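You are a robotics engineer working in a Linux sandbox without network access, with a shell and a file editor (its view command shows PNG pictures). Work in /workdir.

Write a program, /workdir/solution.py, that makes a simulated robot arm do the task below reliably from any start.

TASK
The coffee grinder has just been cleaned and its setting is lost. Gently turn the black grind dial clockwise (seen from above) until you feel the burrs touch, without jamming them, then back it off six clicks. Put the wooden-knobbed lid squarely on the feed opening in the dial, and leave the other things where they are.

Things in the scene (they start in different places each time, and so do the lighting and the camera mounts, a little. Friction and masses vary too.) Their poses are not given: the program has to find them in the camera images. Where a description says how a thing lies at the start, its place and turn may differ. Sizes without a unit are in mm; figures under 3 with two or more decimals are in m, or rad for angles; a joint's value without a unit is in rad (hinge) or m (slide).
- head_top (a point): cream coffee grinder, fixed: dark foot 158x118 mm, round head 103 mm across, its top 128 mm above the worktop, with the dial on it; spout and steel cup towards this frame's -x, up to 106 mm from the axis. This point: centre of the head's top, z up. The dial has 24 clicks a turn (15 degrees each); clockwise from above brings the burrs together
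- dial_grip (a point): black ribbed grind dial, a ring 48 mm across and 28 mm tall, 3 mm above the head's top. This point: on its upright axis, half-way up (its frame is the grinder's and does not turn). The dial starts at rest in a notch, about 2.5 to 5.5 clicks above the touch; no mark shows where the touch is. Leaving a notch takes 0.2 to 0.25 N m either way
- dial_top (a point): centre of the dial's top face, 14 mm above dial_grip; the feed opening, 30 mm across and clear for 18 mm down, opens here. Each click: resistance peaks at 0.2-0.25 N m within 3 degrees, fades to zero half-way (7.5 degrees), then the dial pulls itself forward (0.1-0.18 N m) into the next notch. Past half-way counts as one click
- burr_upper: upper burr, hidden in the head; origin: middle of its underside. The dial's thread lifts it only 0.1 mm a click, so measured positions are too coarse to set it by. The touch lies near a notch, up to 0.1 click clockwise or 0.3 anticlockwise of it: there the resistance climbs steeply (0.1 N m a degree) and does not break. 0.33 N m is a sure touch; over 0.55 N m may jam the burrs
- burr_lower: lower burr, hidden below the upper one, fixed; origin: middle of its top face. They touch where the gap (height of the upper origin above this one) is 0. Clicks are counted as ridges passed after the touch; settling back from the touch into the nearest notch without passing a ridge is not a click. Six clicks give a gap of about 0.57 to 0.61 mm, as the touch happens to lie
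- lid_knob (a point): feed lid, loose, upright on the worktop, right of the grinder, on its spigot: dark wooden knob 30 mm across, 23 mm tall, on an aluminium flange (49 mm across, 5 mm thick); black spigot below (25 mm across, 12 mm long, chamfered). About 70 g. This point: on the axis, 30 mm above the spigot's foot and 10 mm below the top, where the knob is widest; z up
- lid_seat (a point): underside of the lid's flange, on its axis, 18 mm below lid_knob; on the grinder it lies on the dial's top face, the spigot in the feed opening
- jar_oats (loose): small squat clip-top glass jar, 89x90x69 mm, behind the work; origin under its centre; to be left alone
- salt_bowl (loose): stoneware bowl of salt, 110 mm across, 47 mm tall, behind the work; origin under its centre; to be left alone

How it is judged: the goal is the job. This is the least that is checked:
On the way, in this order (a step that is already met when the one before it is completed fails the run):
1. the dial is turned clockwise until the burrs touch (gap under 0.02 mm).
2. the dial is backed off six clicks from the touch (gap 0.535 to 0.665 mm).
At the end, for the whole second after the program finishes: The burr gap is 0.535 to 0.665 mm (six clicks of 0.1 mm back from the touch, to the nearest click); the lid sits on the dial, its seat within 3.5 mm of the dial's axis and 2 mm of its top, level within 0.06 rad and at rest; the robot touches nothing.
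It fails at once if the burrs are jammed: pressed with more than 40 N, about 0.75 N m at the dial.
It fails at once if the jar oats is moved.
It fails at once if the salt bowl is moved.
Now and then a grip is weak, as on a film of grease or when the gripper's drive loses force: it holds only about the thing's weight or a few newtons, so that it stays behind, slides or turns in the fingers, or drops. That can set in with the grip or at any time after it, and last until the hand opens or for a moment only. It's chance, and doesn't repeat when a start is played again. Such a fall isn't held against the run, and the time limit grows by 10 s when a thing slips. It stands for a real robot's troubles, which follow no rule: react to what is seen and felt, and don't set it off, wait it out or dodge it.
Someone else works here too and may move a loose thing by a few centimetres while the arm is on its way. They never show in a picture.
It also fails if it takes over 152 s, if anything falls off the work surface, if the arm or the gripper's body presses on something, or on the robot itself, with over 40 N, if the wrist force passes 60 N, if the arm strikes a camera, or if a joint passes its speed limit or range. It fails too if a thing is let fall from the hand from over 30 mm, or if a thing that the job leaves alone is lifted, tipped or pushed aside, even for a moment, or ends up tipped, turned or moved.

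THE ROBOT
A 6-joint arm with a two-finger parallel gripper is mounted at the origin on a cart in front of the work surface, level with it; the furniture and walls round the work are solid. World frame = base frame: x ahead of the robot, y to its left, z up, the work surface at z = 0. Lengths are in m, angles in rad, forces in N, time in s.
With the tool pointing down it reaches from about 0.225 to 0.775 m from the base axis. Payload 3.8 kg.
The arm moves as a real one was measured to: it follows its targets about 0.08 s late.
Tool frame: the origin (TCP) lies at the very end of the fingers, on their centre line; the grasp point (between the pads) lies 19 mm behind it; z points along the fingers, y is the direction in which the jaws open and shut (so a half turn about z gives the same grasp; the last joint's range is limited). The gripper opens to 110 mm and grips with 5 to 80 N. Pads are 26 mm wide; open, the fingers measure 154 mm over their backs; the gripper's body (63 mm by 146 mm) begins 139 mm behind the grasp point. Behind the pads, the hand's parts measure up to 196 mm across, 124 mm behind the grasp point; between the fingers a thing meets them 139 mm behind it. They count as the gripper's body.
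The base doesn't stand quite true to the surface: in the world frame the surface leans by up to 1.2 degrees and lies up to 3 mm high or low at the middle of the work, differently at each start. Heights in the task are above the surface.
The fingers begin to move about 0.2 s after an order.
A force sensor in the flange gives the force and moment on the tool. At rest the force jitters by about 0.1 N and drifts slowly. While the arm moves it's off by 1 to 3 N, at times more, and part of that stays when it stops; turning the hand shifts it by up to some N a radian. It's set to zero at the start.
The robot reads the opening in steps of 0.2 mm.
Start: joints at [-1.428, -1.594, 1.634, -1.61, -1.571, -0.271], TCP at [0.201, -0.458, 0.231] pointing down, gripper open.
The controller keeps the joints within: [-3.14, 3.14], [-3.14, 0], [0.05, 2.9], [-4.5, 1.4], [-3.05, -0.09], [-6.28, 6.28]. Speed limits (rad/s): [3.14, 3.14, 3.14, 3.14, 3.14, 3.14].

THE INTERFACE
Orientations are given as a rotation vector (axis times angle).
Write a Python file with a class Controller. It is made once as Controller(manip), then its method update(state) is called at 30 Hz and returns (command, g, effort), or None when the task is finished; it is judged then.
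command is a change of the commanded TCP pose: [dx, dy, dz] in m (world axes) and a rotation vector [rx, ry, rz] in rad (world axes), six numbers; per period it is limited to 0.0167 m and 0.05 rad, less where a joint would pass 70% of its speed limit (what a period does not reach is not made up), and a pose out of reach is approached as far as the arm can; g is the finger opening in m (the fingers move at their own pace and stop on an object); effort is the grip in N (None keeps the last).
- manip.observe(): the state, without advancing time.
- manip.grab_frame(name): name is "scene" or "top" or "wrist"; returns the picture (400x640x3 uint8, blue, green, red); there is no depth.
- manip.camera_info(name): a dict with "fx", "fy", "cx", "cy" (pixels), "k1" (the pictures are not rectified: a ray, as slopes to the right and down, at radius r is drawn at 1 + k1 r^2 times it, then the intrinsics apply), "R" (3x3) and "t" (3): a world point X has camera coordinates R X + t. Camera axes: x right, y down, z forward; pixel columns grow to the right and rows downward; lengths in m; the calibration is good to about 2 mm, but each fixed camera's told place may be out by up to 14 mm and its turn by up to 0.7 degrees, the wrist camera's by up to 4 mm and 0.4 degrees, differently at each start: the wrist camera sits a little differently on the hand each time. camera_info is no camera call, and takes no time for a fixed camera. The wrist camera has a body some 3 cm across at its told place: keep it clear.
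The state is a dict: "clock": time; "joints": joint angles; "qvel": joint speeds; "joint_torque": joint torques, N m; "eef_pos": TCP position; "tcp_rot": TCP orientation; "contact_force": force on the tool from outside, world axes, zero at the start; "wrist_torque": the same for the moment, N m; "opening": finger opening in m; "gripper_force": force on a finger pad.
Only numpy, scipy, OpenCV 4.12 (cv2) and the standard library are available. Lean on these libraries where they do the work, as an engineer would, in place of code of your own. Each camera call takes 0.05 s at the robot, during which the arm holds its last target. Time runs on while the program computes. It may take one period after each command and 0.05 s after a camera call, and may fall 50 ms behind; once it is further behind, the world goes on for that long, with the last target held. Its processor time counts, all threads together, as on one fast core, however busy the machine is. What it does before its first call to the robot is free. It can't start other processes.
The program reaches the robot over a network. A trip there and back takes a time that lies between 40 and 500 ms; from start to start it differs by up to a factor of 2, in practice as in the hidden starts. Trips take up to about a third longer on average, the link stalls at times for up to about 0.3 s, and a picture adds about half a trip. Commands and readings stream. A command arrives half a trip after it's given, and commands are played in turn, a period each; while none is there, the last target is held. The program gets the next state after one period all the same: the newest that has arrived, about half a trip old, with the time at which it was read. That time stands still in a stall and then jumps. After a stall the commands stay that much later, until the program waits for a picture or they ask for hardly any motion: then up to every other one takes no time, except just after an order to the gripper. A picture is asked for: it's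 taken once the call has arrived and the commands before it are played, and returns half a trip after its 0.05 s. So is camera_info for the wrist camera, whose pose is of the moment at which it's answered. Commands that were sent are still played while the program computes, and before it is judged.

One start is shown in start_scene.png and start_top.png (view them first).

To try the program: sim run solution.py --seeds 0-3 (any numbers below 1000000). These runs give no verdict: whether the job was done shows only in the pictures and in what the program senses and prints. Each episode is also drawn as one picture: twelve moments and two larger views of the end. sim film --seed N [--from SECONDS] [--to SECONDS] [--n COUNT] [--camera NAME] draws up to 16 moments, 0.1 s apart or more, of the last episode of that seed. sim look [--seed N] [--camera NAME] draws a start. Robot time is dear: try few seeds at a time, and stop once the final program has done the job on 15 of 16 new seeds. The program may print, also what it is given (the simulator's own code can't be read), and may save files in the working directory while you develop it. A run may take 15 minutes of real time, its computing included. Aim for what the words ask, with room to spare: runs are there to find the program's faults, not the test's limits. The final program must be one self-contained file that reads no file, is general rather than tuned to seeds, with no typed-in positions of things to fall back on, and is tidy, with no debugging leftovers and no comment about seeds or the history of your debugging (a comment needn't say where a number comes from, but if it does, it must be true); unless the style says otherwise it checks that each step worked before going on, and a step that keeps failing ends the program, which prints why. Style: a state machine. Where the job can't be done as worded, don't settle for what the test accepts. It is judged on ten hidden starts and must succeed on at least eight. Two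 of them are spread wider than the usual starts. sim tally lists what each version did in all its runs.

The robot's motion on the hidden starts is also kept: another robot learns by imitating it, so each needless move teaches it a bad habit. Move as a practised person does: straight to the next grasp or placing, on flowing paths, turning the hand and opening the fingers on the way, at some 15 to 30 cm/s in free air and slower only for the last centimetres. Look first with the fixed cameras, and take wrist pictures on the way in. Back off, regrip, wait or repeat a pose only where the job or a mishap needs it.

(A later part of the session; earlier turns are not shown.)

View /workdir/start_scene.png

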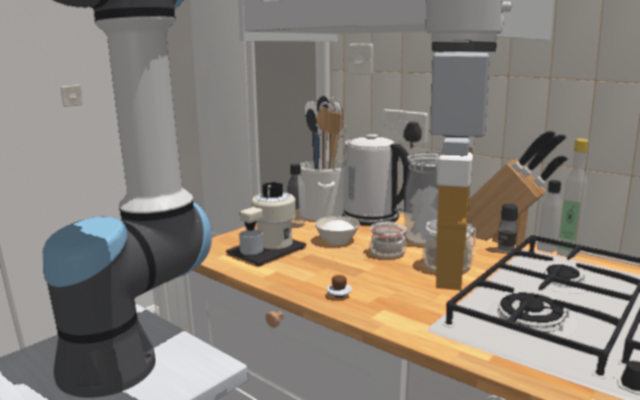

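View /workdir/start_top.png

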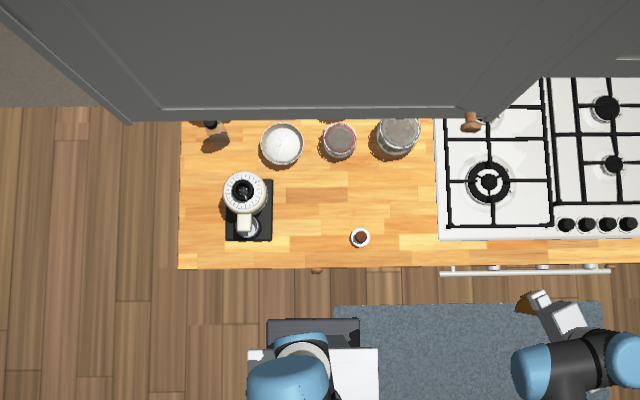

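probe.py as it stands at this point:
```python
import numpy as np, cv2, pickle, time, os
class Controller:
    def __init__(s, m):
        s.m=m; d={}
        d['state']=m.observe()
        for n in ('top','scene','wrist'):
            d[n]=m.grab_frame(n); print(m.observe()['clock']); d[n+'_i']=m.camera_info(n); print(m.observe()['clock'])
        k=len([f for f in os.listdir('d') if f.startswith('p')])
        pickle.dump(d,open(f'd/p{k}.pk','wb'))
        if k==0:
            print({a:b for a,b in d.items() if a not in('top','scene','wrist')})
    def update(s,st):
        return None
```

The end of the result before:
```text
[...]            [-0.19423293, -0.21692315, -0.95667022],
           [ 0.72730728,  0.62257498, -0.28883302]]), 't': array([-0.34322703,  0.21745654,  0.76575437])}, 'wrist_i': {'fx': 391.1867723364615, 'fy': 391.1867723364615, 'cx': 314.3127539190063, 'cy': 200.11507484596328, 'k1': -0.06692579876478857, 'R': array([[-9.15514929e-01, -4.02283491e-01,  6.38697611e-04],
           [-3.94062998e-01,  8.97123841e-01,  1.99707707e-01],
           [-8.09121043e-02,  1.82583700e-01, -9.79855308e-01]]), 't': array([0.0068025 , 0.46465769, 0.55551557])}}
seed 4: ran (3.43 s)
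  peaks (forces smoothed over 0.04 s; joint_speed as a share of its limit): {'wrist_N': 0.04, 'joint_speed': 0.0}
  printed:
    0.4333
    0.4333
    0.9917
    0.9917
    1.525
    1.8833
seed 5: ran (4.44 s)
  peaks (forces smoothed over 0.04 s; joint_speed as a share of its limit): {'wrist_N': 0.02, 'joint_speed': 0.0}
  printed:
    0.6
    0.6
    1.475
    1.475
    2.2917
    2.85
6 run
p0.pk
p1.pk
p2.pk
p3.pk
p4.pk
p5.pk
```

```bash
cd /workdir; cat > a.py <<'E'
import pickle,numpy as np,cv2
from scipy.spatial.transform import Rotation as Ro
np.set_printoptions(precision=4,suppress=True)
T=[];S=[]
for k in range(6):
    d=pickle.load(open(f'd/p{k}.pk','rb'))
    for n in('top','scene','wrist'):
        i=d[n+'_i'];C=-i['R'].T@i['t']
        if n=='wrist':
            Rt=Ro.from_rotvec(d['state']['tcp_rot']).as_matrix()
            print(n,Rt.T@(C-d['state']['eef_pos']),(Rt.T@i['R'].T).ravel(),i['fx'],i['k1'])
        else: print(n,C,i['fx'],i['k1'])
    T.append(cv2.resize(d['top'][110:290,170:450],None,fx=3,fy=3,interpolation=cv2.INTER_CUBIC))
print(Rt)
cv2.imwrite('m.png',np.vstack([np.hstack(T[i:i+2]) for i in (0,2,4)]))
E
python3 a.py
```

View /workdir/m.png

```text
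top [ 0.2978 -0.0148  1.4269] 567.009361402024 -0.03601684276885339
scene [-0.2888 -0.6876  0.4419] 521.8142451153349 -0.11078080107104679
wrist [-0.0662  0.0072 -0.2204] [-0.0002  0.9799  0.1997 -1.     -0.0001 -0.0007 -0.0007 -0.1997  0.9799] 391.1867723364615 -0.06692579876478857
top [ 0.3292 -0.0034  1.4165] 567.009361402024 -0.03601684276885339
scene [-0.2846 -0.7098  0.4542] 521.8142451153349 -0.11078080107104679
wrist [-0.0663  0.0072 -0.2204] [-0.0002  0.9799  0.1997 -1.     -0.     -0.0007 -0.0006 -0.1997  0.9799] 391.1867723364615 -0.06692579876478857
top [0.3419 0.0063 1.4062] 567.009361402024 -0.03601684276885339
scene [-0.2575 -0.6834  0.4679] 521.8142451153349 -0.11078080107104679
wrist [-0.0662  0.0072 -0.2204] [-0.0002  0.9799  0.1997 -1.     -0.0001 -0.0007 -0.0006 -0.1997  0.9799] 391.1867723364615 -0.06692579876478857
top [ 0.3068 -0.0266  1.4391] 567.009361402024 -0.03601684276885339
scene [-0.2935 -0.7048  0.4465] 521.8142451153349 -0.11078080107104679
wrist [-0.0662  0.0072 -0.2204] [-0.0002  0.9799  0.1997 -1.     -0.0001 -0.0007 -0.0006 -0.1997  0.9799] 391.1867723364615 -0.06692579876478857
top [0.3389 0.0067 1.4014] 567.009361402024 -0.03601684276885339
scene [-0.2684 -0.6749  0.4977] 521.8142451153349 -0.11078080107104679
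wrist [-0.0662  0.0072 -0.2204] [-0.0002  0.9799  0.1996 -1.     -0.0001 -0.0007 -0.0007 -0.1996  0.9799] 391.1867723364615 -0.06692579876478857
top [ 0.2999 -0.024   1.4274] 567.009361402024 -0.03601684276885339
scene [-0.2738 -0.6797  0.4449] 521.8142451153349 -0.11078080107104679
wrist [-0.0662  0.0072 -0.2204] [-0.0001  0.9798  0.1998 -1.     -0.     -0.0007 -0.0006 -0.1998  0.9798] 391.1867723364615 -0.06692579876478857
[[-0.4022  0.9156  0.    ]
 [ 0.9156  0.4022 -0.0001]
 [-0.0001  0.     -1.    ]]
```

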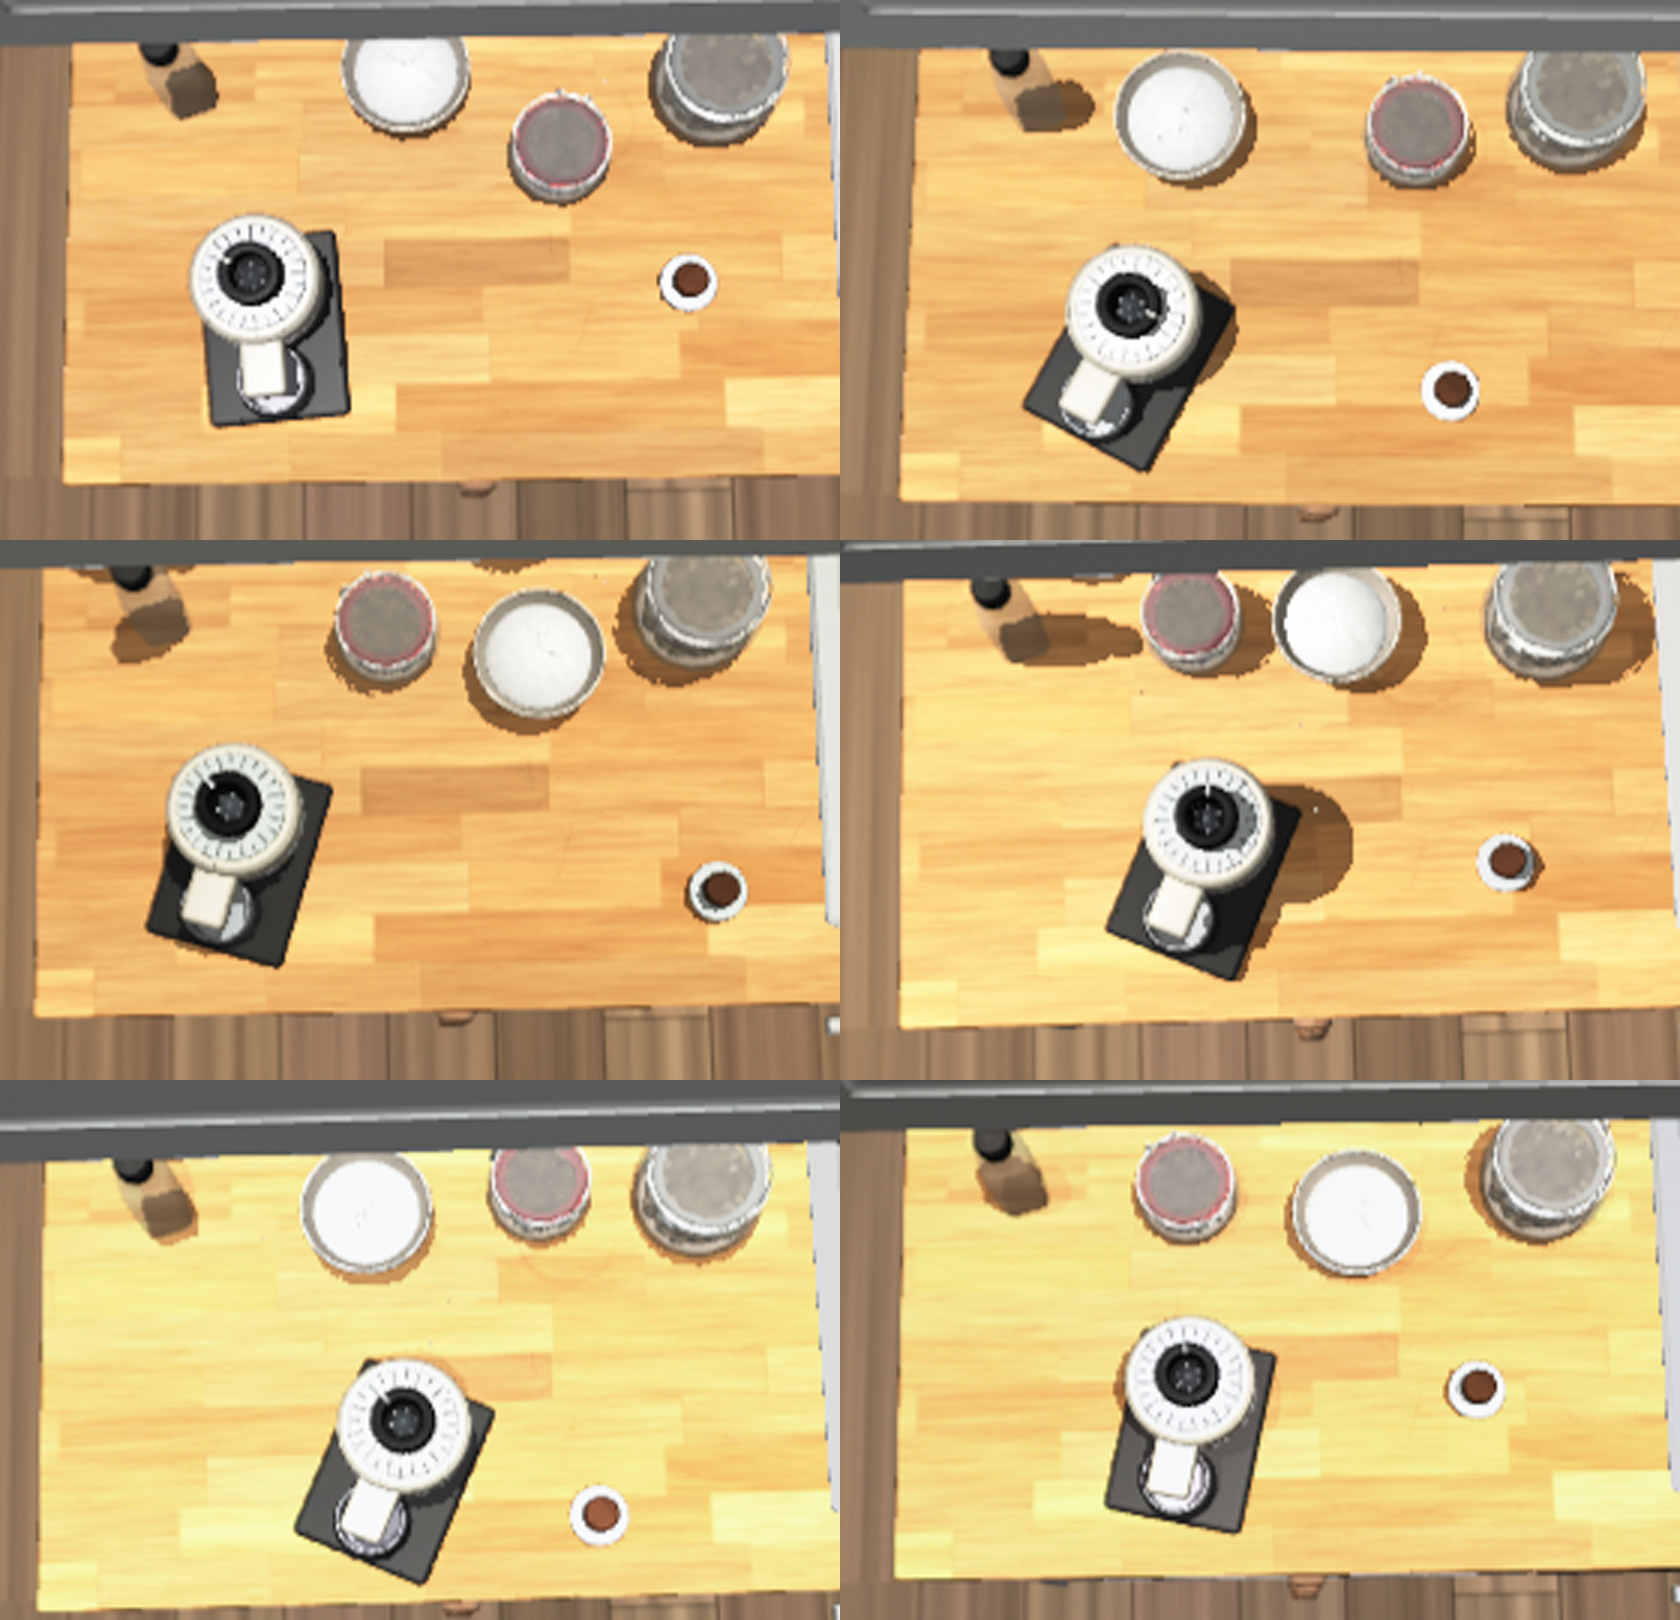

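```bash
cd /workdir; cat > vis.py <<'E'
import numpy as np, cv2
from scipy.spatial.transform import Rotation
class Camera:
    def __init__(s, info, R=None, centre=None):
        s.K=np.array([[info['fx'],0,info['cx']],[0,info['fy'],info['cy']],[0,0,1.]]); s.k1=info['k1']
        s.R=np.asarray(info['R']) if R is None else R
        s.centre=-s.R.T@np.asarray(info['t']) if centre is None else centre
    def project(s,X):
        c=(X-s.centre)@s.R.T; u=c[...,:2]/c[...,2:]
        u=u*(1+s.k1*(u**2).sum(-1,keepdims=True))
        return u*np.diag(s.K)[:2]+s.K[:2,2]
    def ray(s,px):
        u=cv2.undistortPoints(np.asarray(px,float).reshape(-1,1,2),s.K,np.array([s.k1,0,0,0.])).reshape(-1,2)
        return np.c_[u,np.ones(len(u))]@s.R
    def on_plane(s,px,z):
        r=s.ray(px); return s.centre+r*((z-s.centre[2])/r[:,2:])
def sample(img,cam,X):
    p=cam.project(X).astype(np.float32)
    return cv2.remap(img,p[...,0],p[...,1],cv2.INTER_LINEAR,borderMode=cv2.BORDER_REPLICATE)
def plan_view(img,cam,lo,hi,z,step):
    x,y=np.meshgrid(np.arange(lo[0],hi[0],step),np.arange(lo[1],hi[1],step),indexing='ij')
    X=np.dstack([x,y,np.full_like(x,z)])
    return sample(img,cam,X).astype(np.float32),X
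def ring_mean(im,r0,r1,step,a0=None,n=1):
    k=int(r1/step)+1; i,j=np.mgrid[-k:k+1,-k:k+1]; r=np.hypot(i,j)*step
    m=(r>=r0)&(r<=r1)
    if a0 is not None: m&=((np.arctan2(j,i)+np.pi)/(2*np.pi)*n).astype(int)%n==a0
    return cv2.filter2D(im,-1,(m/m.sum()).astype(np.float32))
def find_dial(img,cam,lo,hi,step=.002):
    v,X=plan_view(img,cam,lo,hi,.145,step)
    w=v.min(2)
    sc=np.min([ring_mean(w,.031,.046,step,a,6) for a in range(6)],0)-ring_mean(v.max(2),0,.021,step)
    k=np.unravel_index(sc.argmax(),sc.shape); return X[k],sc,k
def find_lid(img,cam,lo,hi,step=.0015):
    v,X=plan_view(img,cam,lo,hi,.025,step)
    b,g,r=cv2.split(v)
    pale=b-np.abs(r-b)
    ring=np.sort([ring_mean(pale,.017,.023,step,a,6) for a in range(6)],0)[1:4].mean(0)
    brown=ring_mean((r-g)/(r+10),0,.011,step)
    sc=(ring-ring_mean(g,0,.011,step))*np.clip(brown/.3,0,1)
    k=np.unravel_index(sc.argmax(),sc.shape); return X[k],sc,k
E
cat > a.py <<'E'
import pickle,time
from vis import *
np.set_printoptions(precision=4,suppress=True)
for k in range(6):
    d=pickle.load(open(f'd/p{k}.pk','rb')); c=Camera(d['top_i'])
    for f in (find_dial,find_lid):
        t=time.time();X,sc,kk=f(d['top'],c,(.25,-.45),(.75,.45));t=time.time()-t
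        s=sc.copy(); cv2.circle(s,(int(kk[1]),int(kk[0])),20,-999,-1)
        print(k,X,sc.max(),s.max(),round(t,3))
d=pickle.load(open(f'd/p0.pk','rb'))
cv2.imwrite('m.png',np.vstack([cv2.resize(d[n],None,fx=2,fy=2) for n in('top','scene')]))
W=[cv2.resize(pickle.load(open(f'd/p{k}.pk','rb'))['wrist'][190:330,170:490],None,fx=3,fy=3,interpolation=cv2.INTER_CUBIC) for k in range(6)]
cv2.imwrite('w.png',np.vstack([np.hstack(W[i:i+2]) for i in (0,2,4)]))
E
python3 a.py
```

View /workdir/m.png

View /workdir/w.png

```text
0 [0.498 0.146 0.145] 174.44281 29.94246 0.118
0 [ 0.508  -0.2025  0.025 ] 164.18271 37.091755 0.133
1 [0.498 0.134 0.145] 186.3399 36.68976 0.106
1 [ 0.445 -0.117  0.025] 170.20009 31.095484 0.13
2 [0.492 0.17  0.145] 173.53558 41.187878 0.105
2 [ 0.43   -0.2085  0.025 ] 141.62126 39.172085 0.131
3 [0.506 0.064 0.145] 153.19466 42.390385 0.105
3 [ 0.481 -0.174  0.025] 141.87236 30.34798 0.131
4 [0.468 0.034 0.145] 188.03824 34.592453 0.11
4 [ 0.4   -0.12   0.025] 144.55518 25.891071 0.136
5 [0.492 0.074 0.145] 184.19867 38.208252 0.105
5 [ 0.493 -0.156  0.025] 163.6456 45.311516 0.133
```

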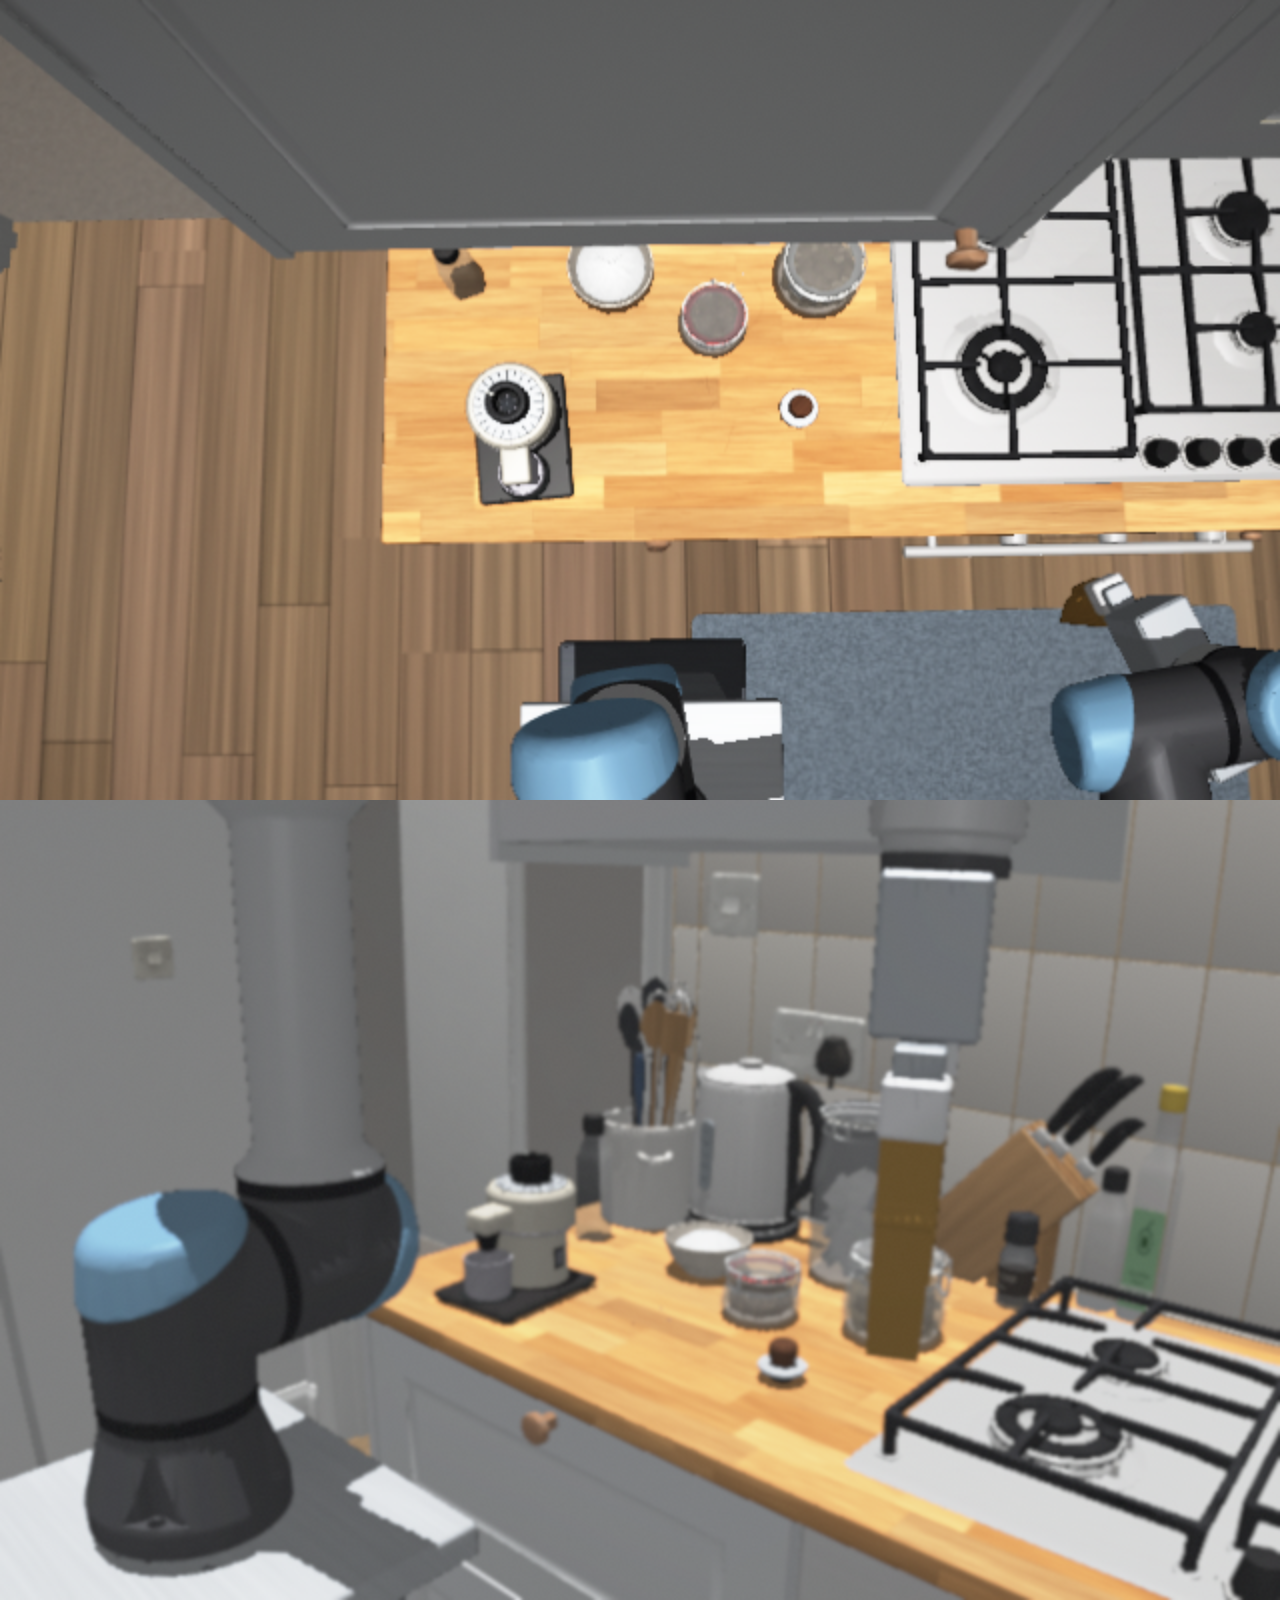

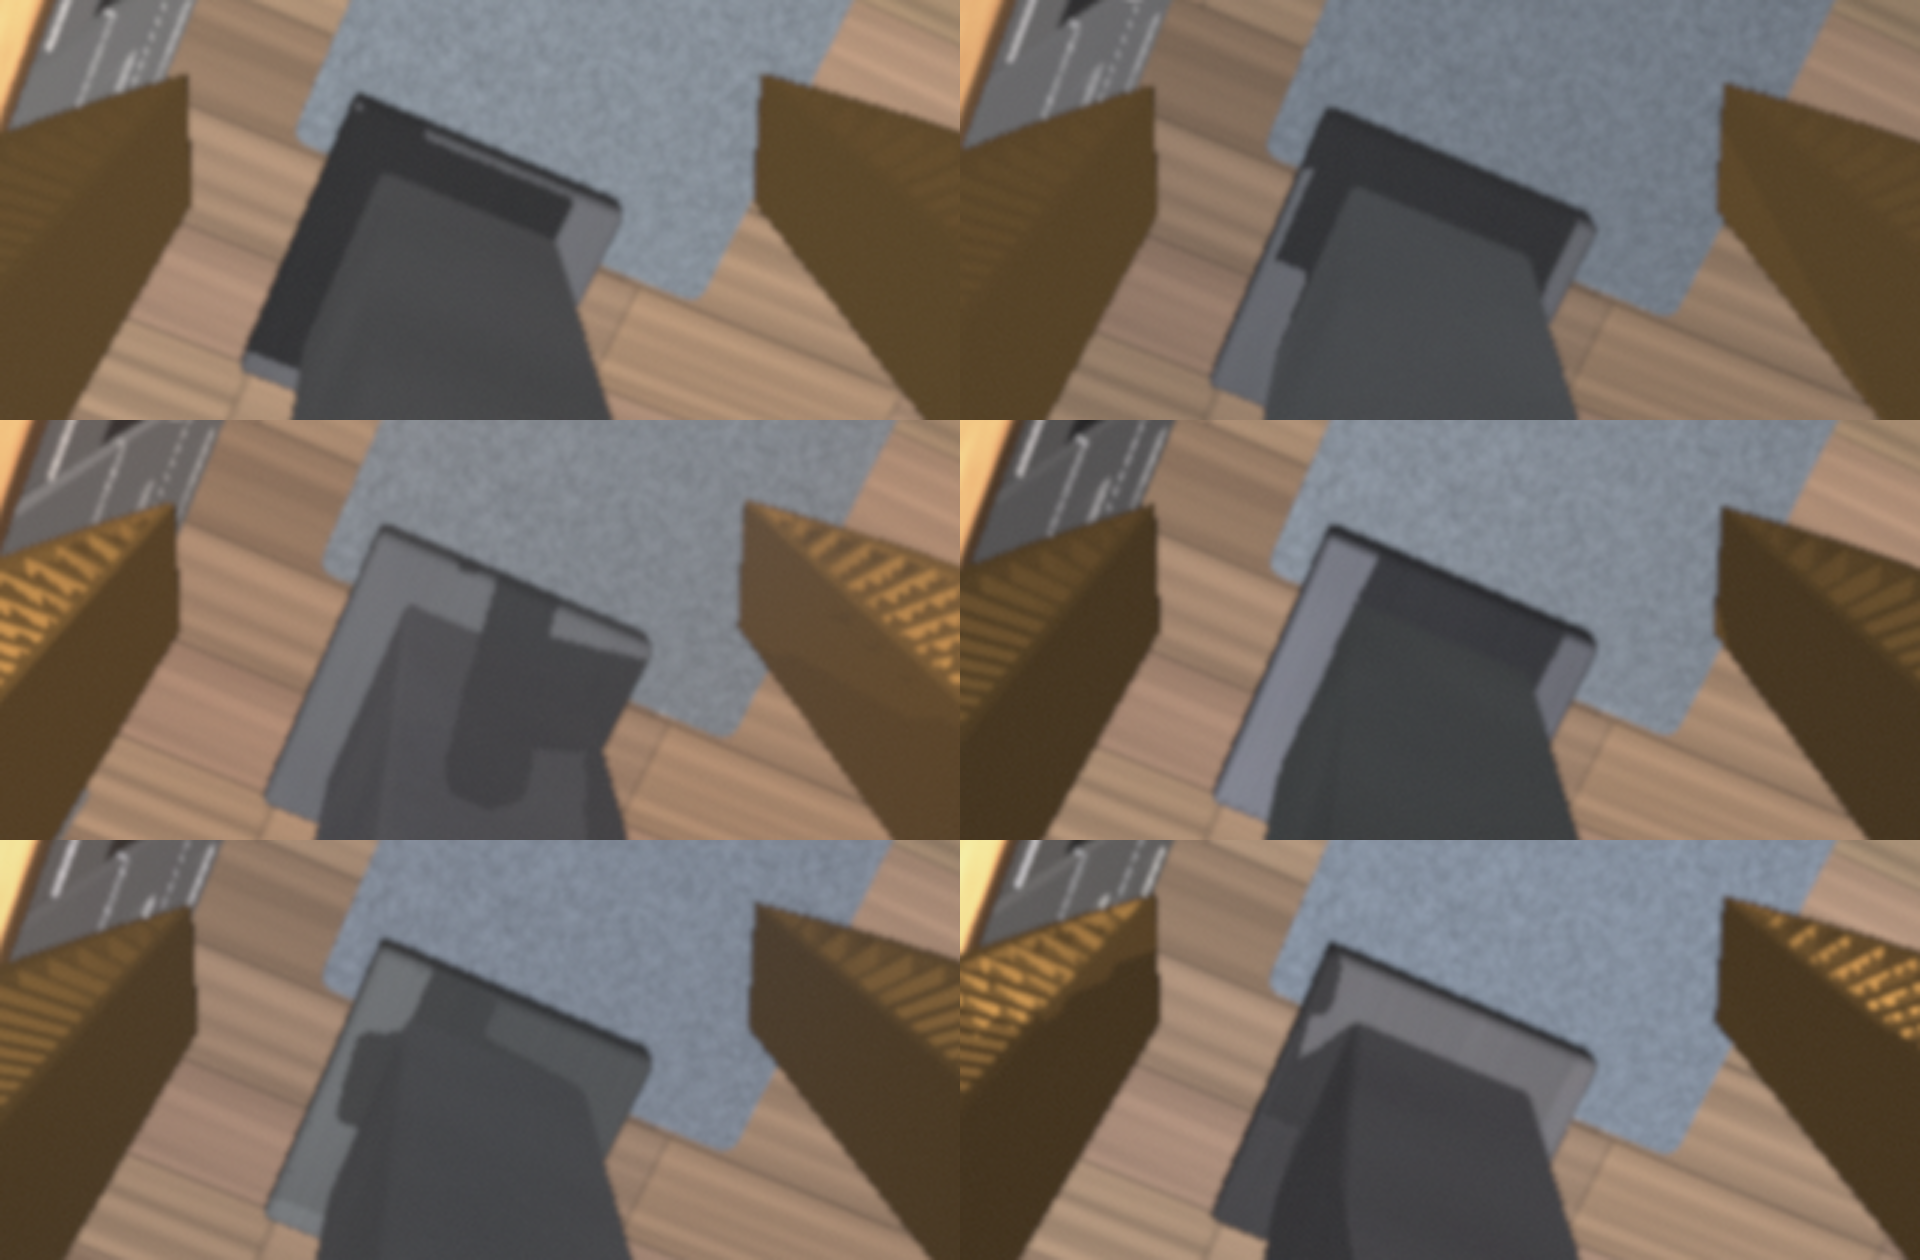

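```bash
cd /workdir; cat > a.py <<'E'
import pickle
from vis import *
d=pickle.load(open(f'd/p0.pk','rb')); a=Camera(d['top_i']);b=Camera(d['scene_i'])
r1=a.ray([143,128])[0];r2=b.ray([246,30])[0]
t=np.linalg.lstsq(np.c_[r1,-r2],b.centre-a.centre,rcond=None)[0];print(a.centre+t[0]*r1,b.centre+t[1]*r2)
print(a.on_plane([[483,128]],.58))
E
python3 a.py
cat vis.py > probe.py; cat >> probe.py <<'E'
import pickle
def down(yaw): return Rotation.from_euler('z',yaw)*Rotation.from_euler('x',np.pi)
class Controller:
    def __init__(s,m):
        s.m=m; st=m.observe(); s.p=st['eef_pos'].copy(); s.R=Rotation.from_rotvec(st['tcp_rot']); s.g=.11
        s.gen=s.run(); s.D={'shots':[],'log':[]}
    def move(s,p,yaw,T):
        p0=s.p.copy();R0=s.R;w=(down(yaw)*R0.inv()).as_rotvec();n=int(T*30)
        for i in range(1,n+1):
            u=i/n;u=u**3*(10-15*u+6*u*u)
            yield p0+(np.array(p)-p0)*u,Rotation.from_rotvec(w*u)*R0
    def shot(s,tag):
        a=s.m.grab_frame('wrist'); s.D['shots'].append((tag,a,s.m.observe(),s.p.copy(),s.R.as_rotvec()))
    def run(s):
        m=s.m; s.D['wi']=m.camera_info('wrist'); s.D['s0']=m.observe(); img=m.grab_frame('top'); c=Camera(m.camera_info('top')); s.D['top']=(img,m.camera_info('top'))
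        D=find_dial(img,c,(.25,-.45),(.75,.45))[0];L=find_lid(img,c,(.25,-.45),(.75,.45))[0]; s.D['D']=D;s.D['L']=L
        r=np.radians
        yield from s.move([D[0],D[1],.205],r(180),3); s.shot('d')
        s.g=.08
        yield from s.move([D[0],D[1],.205],r(90),2.2); s.shot('d')
        yield from s.move([D[0],D[1],.19],r(250),3.8); s.shot('d')
        yield from s.move([L[0],L[1],.19],r(180),2);s.shot('l')
        yield from s.move([L[0],L[1],.08],r(180),1); s.shot('l')
        yield from s.move([L[0],L[1],.08],r(100),2); s.shot('l')
        pickle.dump(s.D,open(f'd/q{int(D[0]*1000)}_{int(D[1]*1000)}.pk','wb'))
    def update(s,st):
        s.D['log'].append((st,s.p.copy()))
        try: p,R=next(s.gen)
        except StopIteration: return None
        c=np.r_[p-s.p,(R*s.R.inv()).as_rotvec()]; s.p=p;s.R=R
        return c,s.g,20
E
sim run probe.py --seeds 2-5; ls d pics
```

```text
[0.57836965 0.29896843 0.47854149] [0.56403879 0.31121091 0.4783525 ]
[[ 0.54101593 -0.26252883  0.58      ]]
seed 2: ran (22.17 s, 0.13 s of it while the program computed)
  peaks (forces smoothed over 0.04 s; joint_speed as a share of its limit): {'wrist_N': 2.72, 'joint_speed': 0.44}; upsets: ['lid was moved 19 mm at 16.4 s']
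seed 3: ran (21.12 s, 0.18 s of it while the program computed)
  peaks (forces smoothed over 0.04 s; joint_speed as a share of its limit): {'wrist_N': 4.26, 'joint_speed': 0.44}; upsets: ['lid was moved 25 mm at 2.9 s']
seed 4: ran (20.2 s, 0.12 s of it while the program computed)
  peaks (forces smoothed over 0.04 s; joint_speed as a share of its limit): {'wrist_N': 0.99, 'joint_speed': 0.44}
seed 5: ran (22.41 s, 0.16 s of it while the program computed)
  peaks (forces smoothed over 0.04 s; joint_speed as a share of its limit): {'wrist_N': 2.88, 'joint_speed': 0.44}
seed 2 drawn, picture: /workdir/pics/film_10_2.png
seed 3 drawn, picture: /workdir/pics/film_10_3.png
seed 4 drawn, picture: /workdir/pics/film_10_4.png
seed 5 drawn, picture: /workdir/pics/film_10_5.png
4 run
d:
p0.pk
p1.pk
p2.pk
p3.pk
p4.pk
p5.pk
q468_34.pk
q492_74.pk
q498_146.pk
q506_64.pk

pics:
film_10_2.png
film_10_3.png
film_10_4.png
film_10_5.png
look_1.png
look_2.png
look_3.png
look_4.png
look_5.png
look_6.png
```

```bash
cd /workdir; cat > a.py <<'E'
import pickle,glob
from vis import *
np.set_printoptions(precision=4,suppress=True,linewidth=160)
rows=[]
for f in sorted(glob.glob('d/q*.pk')):
    d=pickle.load(open(f,'rb'))
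    rows.append(np.hstack([d['shots'][i][1] for i in (0,2,4)]))
    for tag,a,st,p,R in d['shots']:
        print(tag,(st['eef_pos']-p)*1000,np.degrees((Rotation.from_rotvec(st['tcp_rot'])*Rotation.from_rotvec(R).inv()).as_rotvec()),st['contact_force'],st['wrist_torque'],st['opening'],np.abs(st['qvel']).max())
cv2.imwrite('m.png',np.vstack(rows))
E
python3 a.py
```

View /workdir/m.png

View /workdir/pics/film_10_3.png

```text
d [-0.0028 -0.0224  0.0337] [-0.0043 -0.0056 -0.0021] [ 3.5538 -1.5073  0.0786] [-0.0535 -0.1157 -0.0365] 0.109934 0.002100458901942385
d [-0.0125 -0.0147  0.0239] [-0.0026  0.0018 -0.0009] [ 0.3467  1.0983 -0.073 ] [ 0.0226 -0.0156  0.0072] 0.08004700000000001 0.0028543071136419213
d [-0.004  -0.0202  0.036 ] [ 0.0036 -0.0052 -0.004 ] [ 5.925   1.3359 -0.0196] [ 0.0324 -0.1827 -0.0739] 0.08004700000000001 0.0017236890890683283
l [-0.0217 -0.0551  0.0375] [-0.0054 -0.0049 -0.0055] [ 3.5366 -0.3214 -0.1149] [-0.0345 -0.1026 -0.0204] 0.08004700000000001 0.0020765423972115117
l [-0.001  -0.0438  0.0279] [-0.0024 -0.0053 -0.0048] [ 3.6283 -1.006   0.1723] [-0.0425 -0.1209 -0.0283] 0.08004700000000001 0.0030556821588658095
l [-0.0128  0.021   0.0103] [-0.0012  0.0023  0.0009] [0.1031 0.6198 0.1969] [0.0143 0.0026 0.0028] 0.08004700000000001 0.0018859775447427052
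d [-0.0053  0.0309  0.0274] [ 0.0009 -0.0024 -0.0034] [-1.6915 -1.9921  0.313 ] [-0.1537  0.0816 -0.1018] 0.109934 0.0024572254823276535
d [0.0037 0.0024 0.0087] [ 0.005  -0.0029 -0.0036] [ 0.9925 -0.4126 -0.3381] [-0.0152 -0.0643  0.03  ] 0.08004700000000001 0.0029759651059974995
d [-0.0155  0.0148 -0.0198] [-0.0036  0.0002 -0.004 ] [-0.1912 -4.4242  0.7183] [-0.2772 -0.0025 -0.176 ] 0.08004700000000001 0.003283991685642176
l [-0.0265 -0.01   -0.0105] [-0.0021  0.0035 -0.0048] [-1.4737 -1.7877  0.2786] [-0.0983  0.0826 -0.0857] 0.08004700000000001 0.0015058527255850905
l [-0.0237  0.0024 -0.0409] [-0.0006  0.0058 -0.0041] [-1.5106 -2.284  -0.1523] [-0.1426  0.0843 -0.0977] 0.08004700000000001 0.002227919536014678
l [-0.0214 -0.0171  0.0197] [ 0.0014 -0.0012 -0.0067] [ 1.0168 -0.2144  0.3426] [-0.0344 -0.0633  0.0403] 0.08004700000000001 0.002107499215894379
d [-0.0183 -0.0238 -0.0343] [-0.0078  0.003  -0.0007] [-1.3431 -0.4189 -0.2934] [-0.0111  0.0116  0.006 ] 0.109934 0.0017383038704090752
d [-0.0089 -0.037   0.0367] [-0.003   0.0004 -0.005 ] [ 0.0312 -0.9216 -1.0069] [-0.0204 -0.0097 -0.0072] 0.08004700000000001 0.0017998061520901026
d [-0.0314 -0.0151  0.0006] [-0.0002 -0.0016 -0.0027] [-1.5334 -1.0156 -0.2687] [-0.0131  0.0035 -0.0064] 0.08004700000000001 0.001816908467975348
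l [-0.0371 -0.0185 -0.0033] [-0.0037 -0.0001  0.0041] [-1.3828  0.0775 -0.2987] [-0.0152  0.0085  0.0016] 0.08004700000000001 0.0022824446018280646
l [-0.0237 -0.013  -0.0244] [-0.0004  0.0009 -0.0034] [-1.661   0.1248 -0.4954] [-0.0027  0.0177  0.0063] 0.08004700000000001 0.003288379044996495
l [-0.0135 -0.0379  0.0103] [-0.0036  0.0024 -0.0019] [-0.2522 -0.6158  0.164 ] [-0.0162  0.0039 -0.0195] 0.08004700000000001 0.0016126337783025268
d [-0.0422 -0.0073  0.0051] [ 0.0012  0.0003 -0.    ] [ 0.1187  1.0347 -0.6466] [-0.0248 -0.0049 -0.0015] 0.109934 0.0009627107531763677
d [ 0.0018 -0.0025  0.0356] [-0.0034 -0.0032  0.0012] [-0.6612 -0.731  -0.2451] [-0.0009 -0.003  -0.0179] 0.08004700000000001 0.0020382409043979773
d [-0.0207 -0.0218 -0.0043] [ 0.0034  0.0007 -0.0034] [-1.596   1.7452  0.276 ] [-0.0283 -0.0131 -0.0264] 0.08004700000000001 0.002819025377020699
l [ 0.0023 -0.0423  0.0564] [-0.0016 -0.0067 -0.0028] [0.0275 1.911  0.4959] [-0.0247 -0.0141 -0.0098] 0.08004700000000001 0.002082688834571247
l [ 0.0018 -0.0447  0.0388] [-0.0023 -0.0053  0.    ] [-0.453   1.4096  0.0046] [-0.0225  0.0161 -0.0044] 0.08004700000000001 0.0015910825311443216
l [-0.008   0.0028 -0.0205] [-0.0003 -0.0001  0.0023] [-0.5603 -0.3433  0.2976] [ 0.0041 -0.0016 -0.0167] 0.08004700000000001 0.001671665841239351
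```

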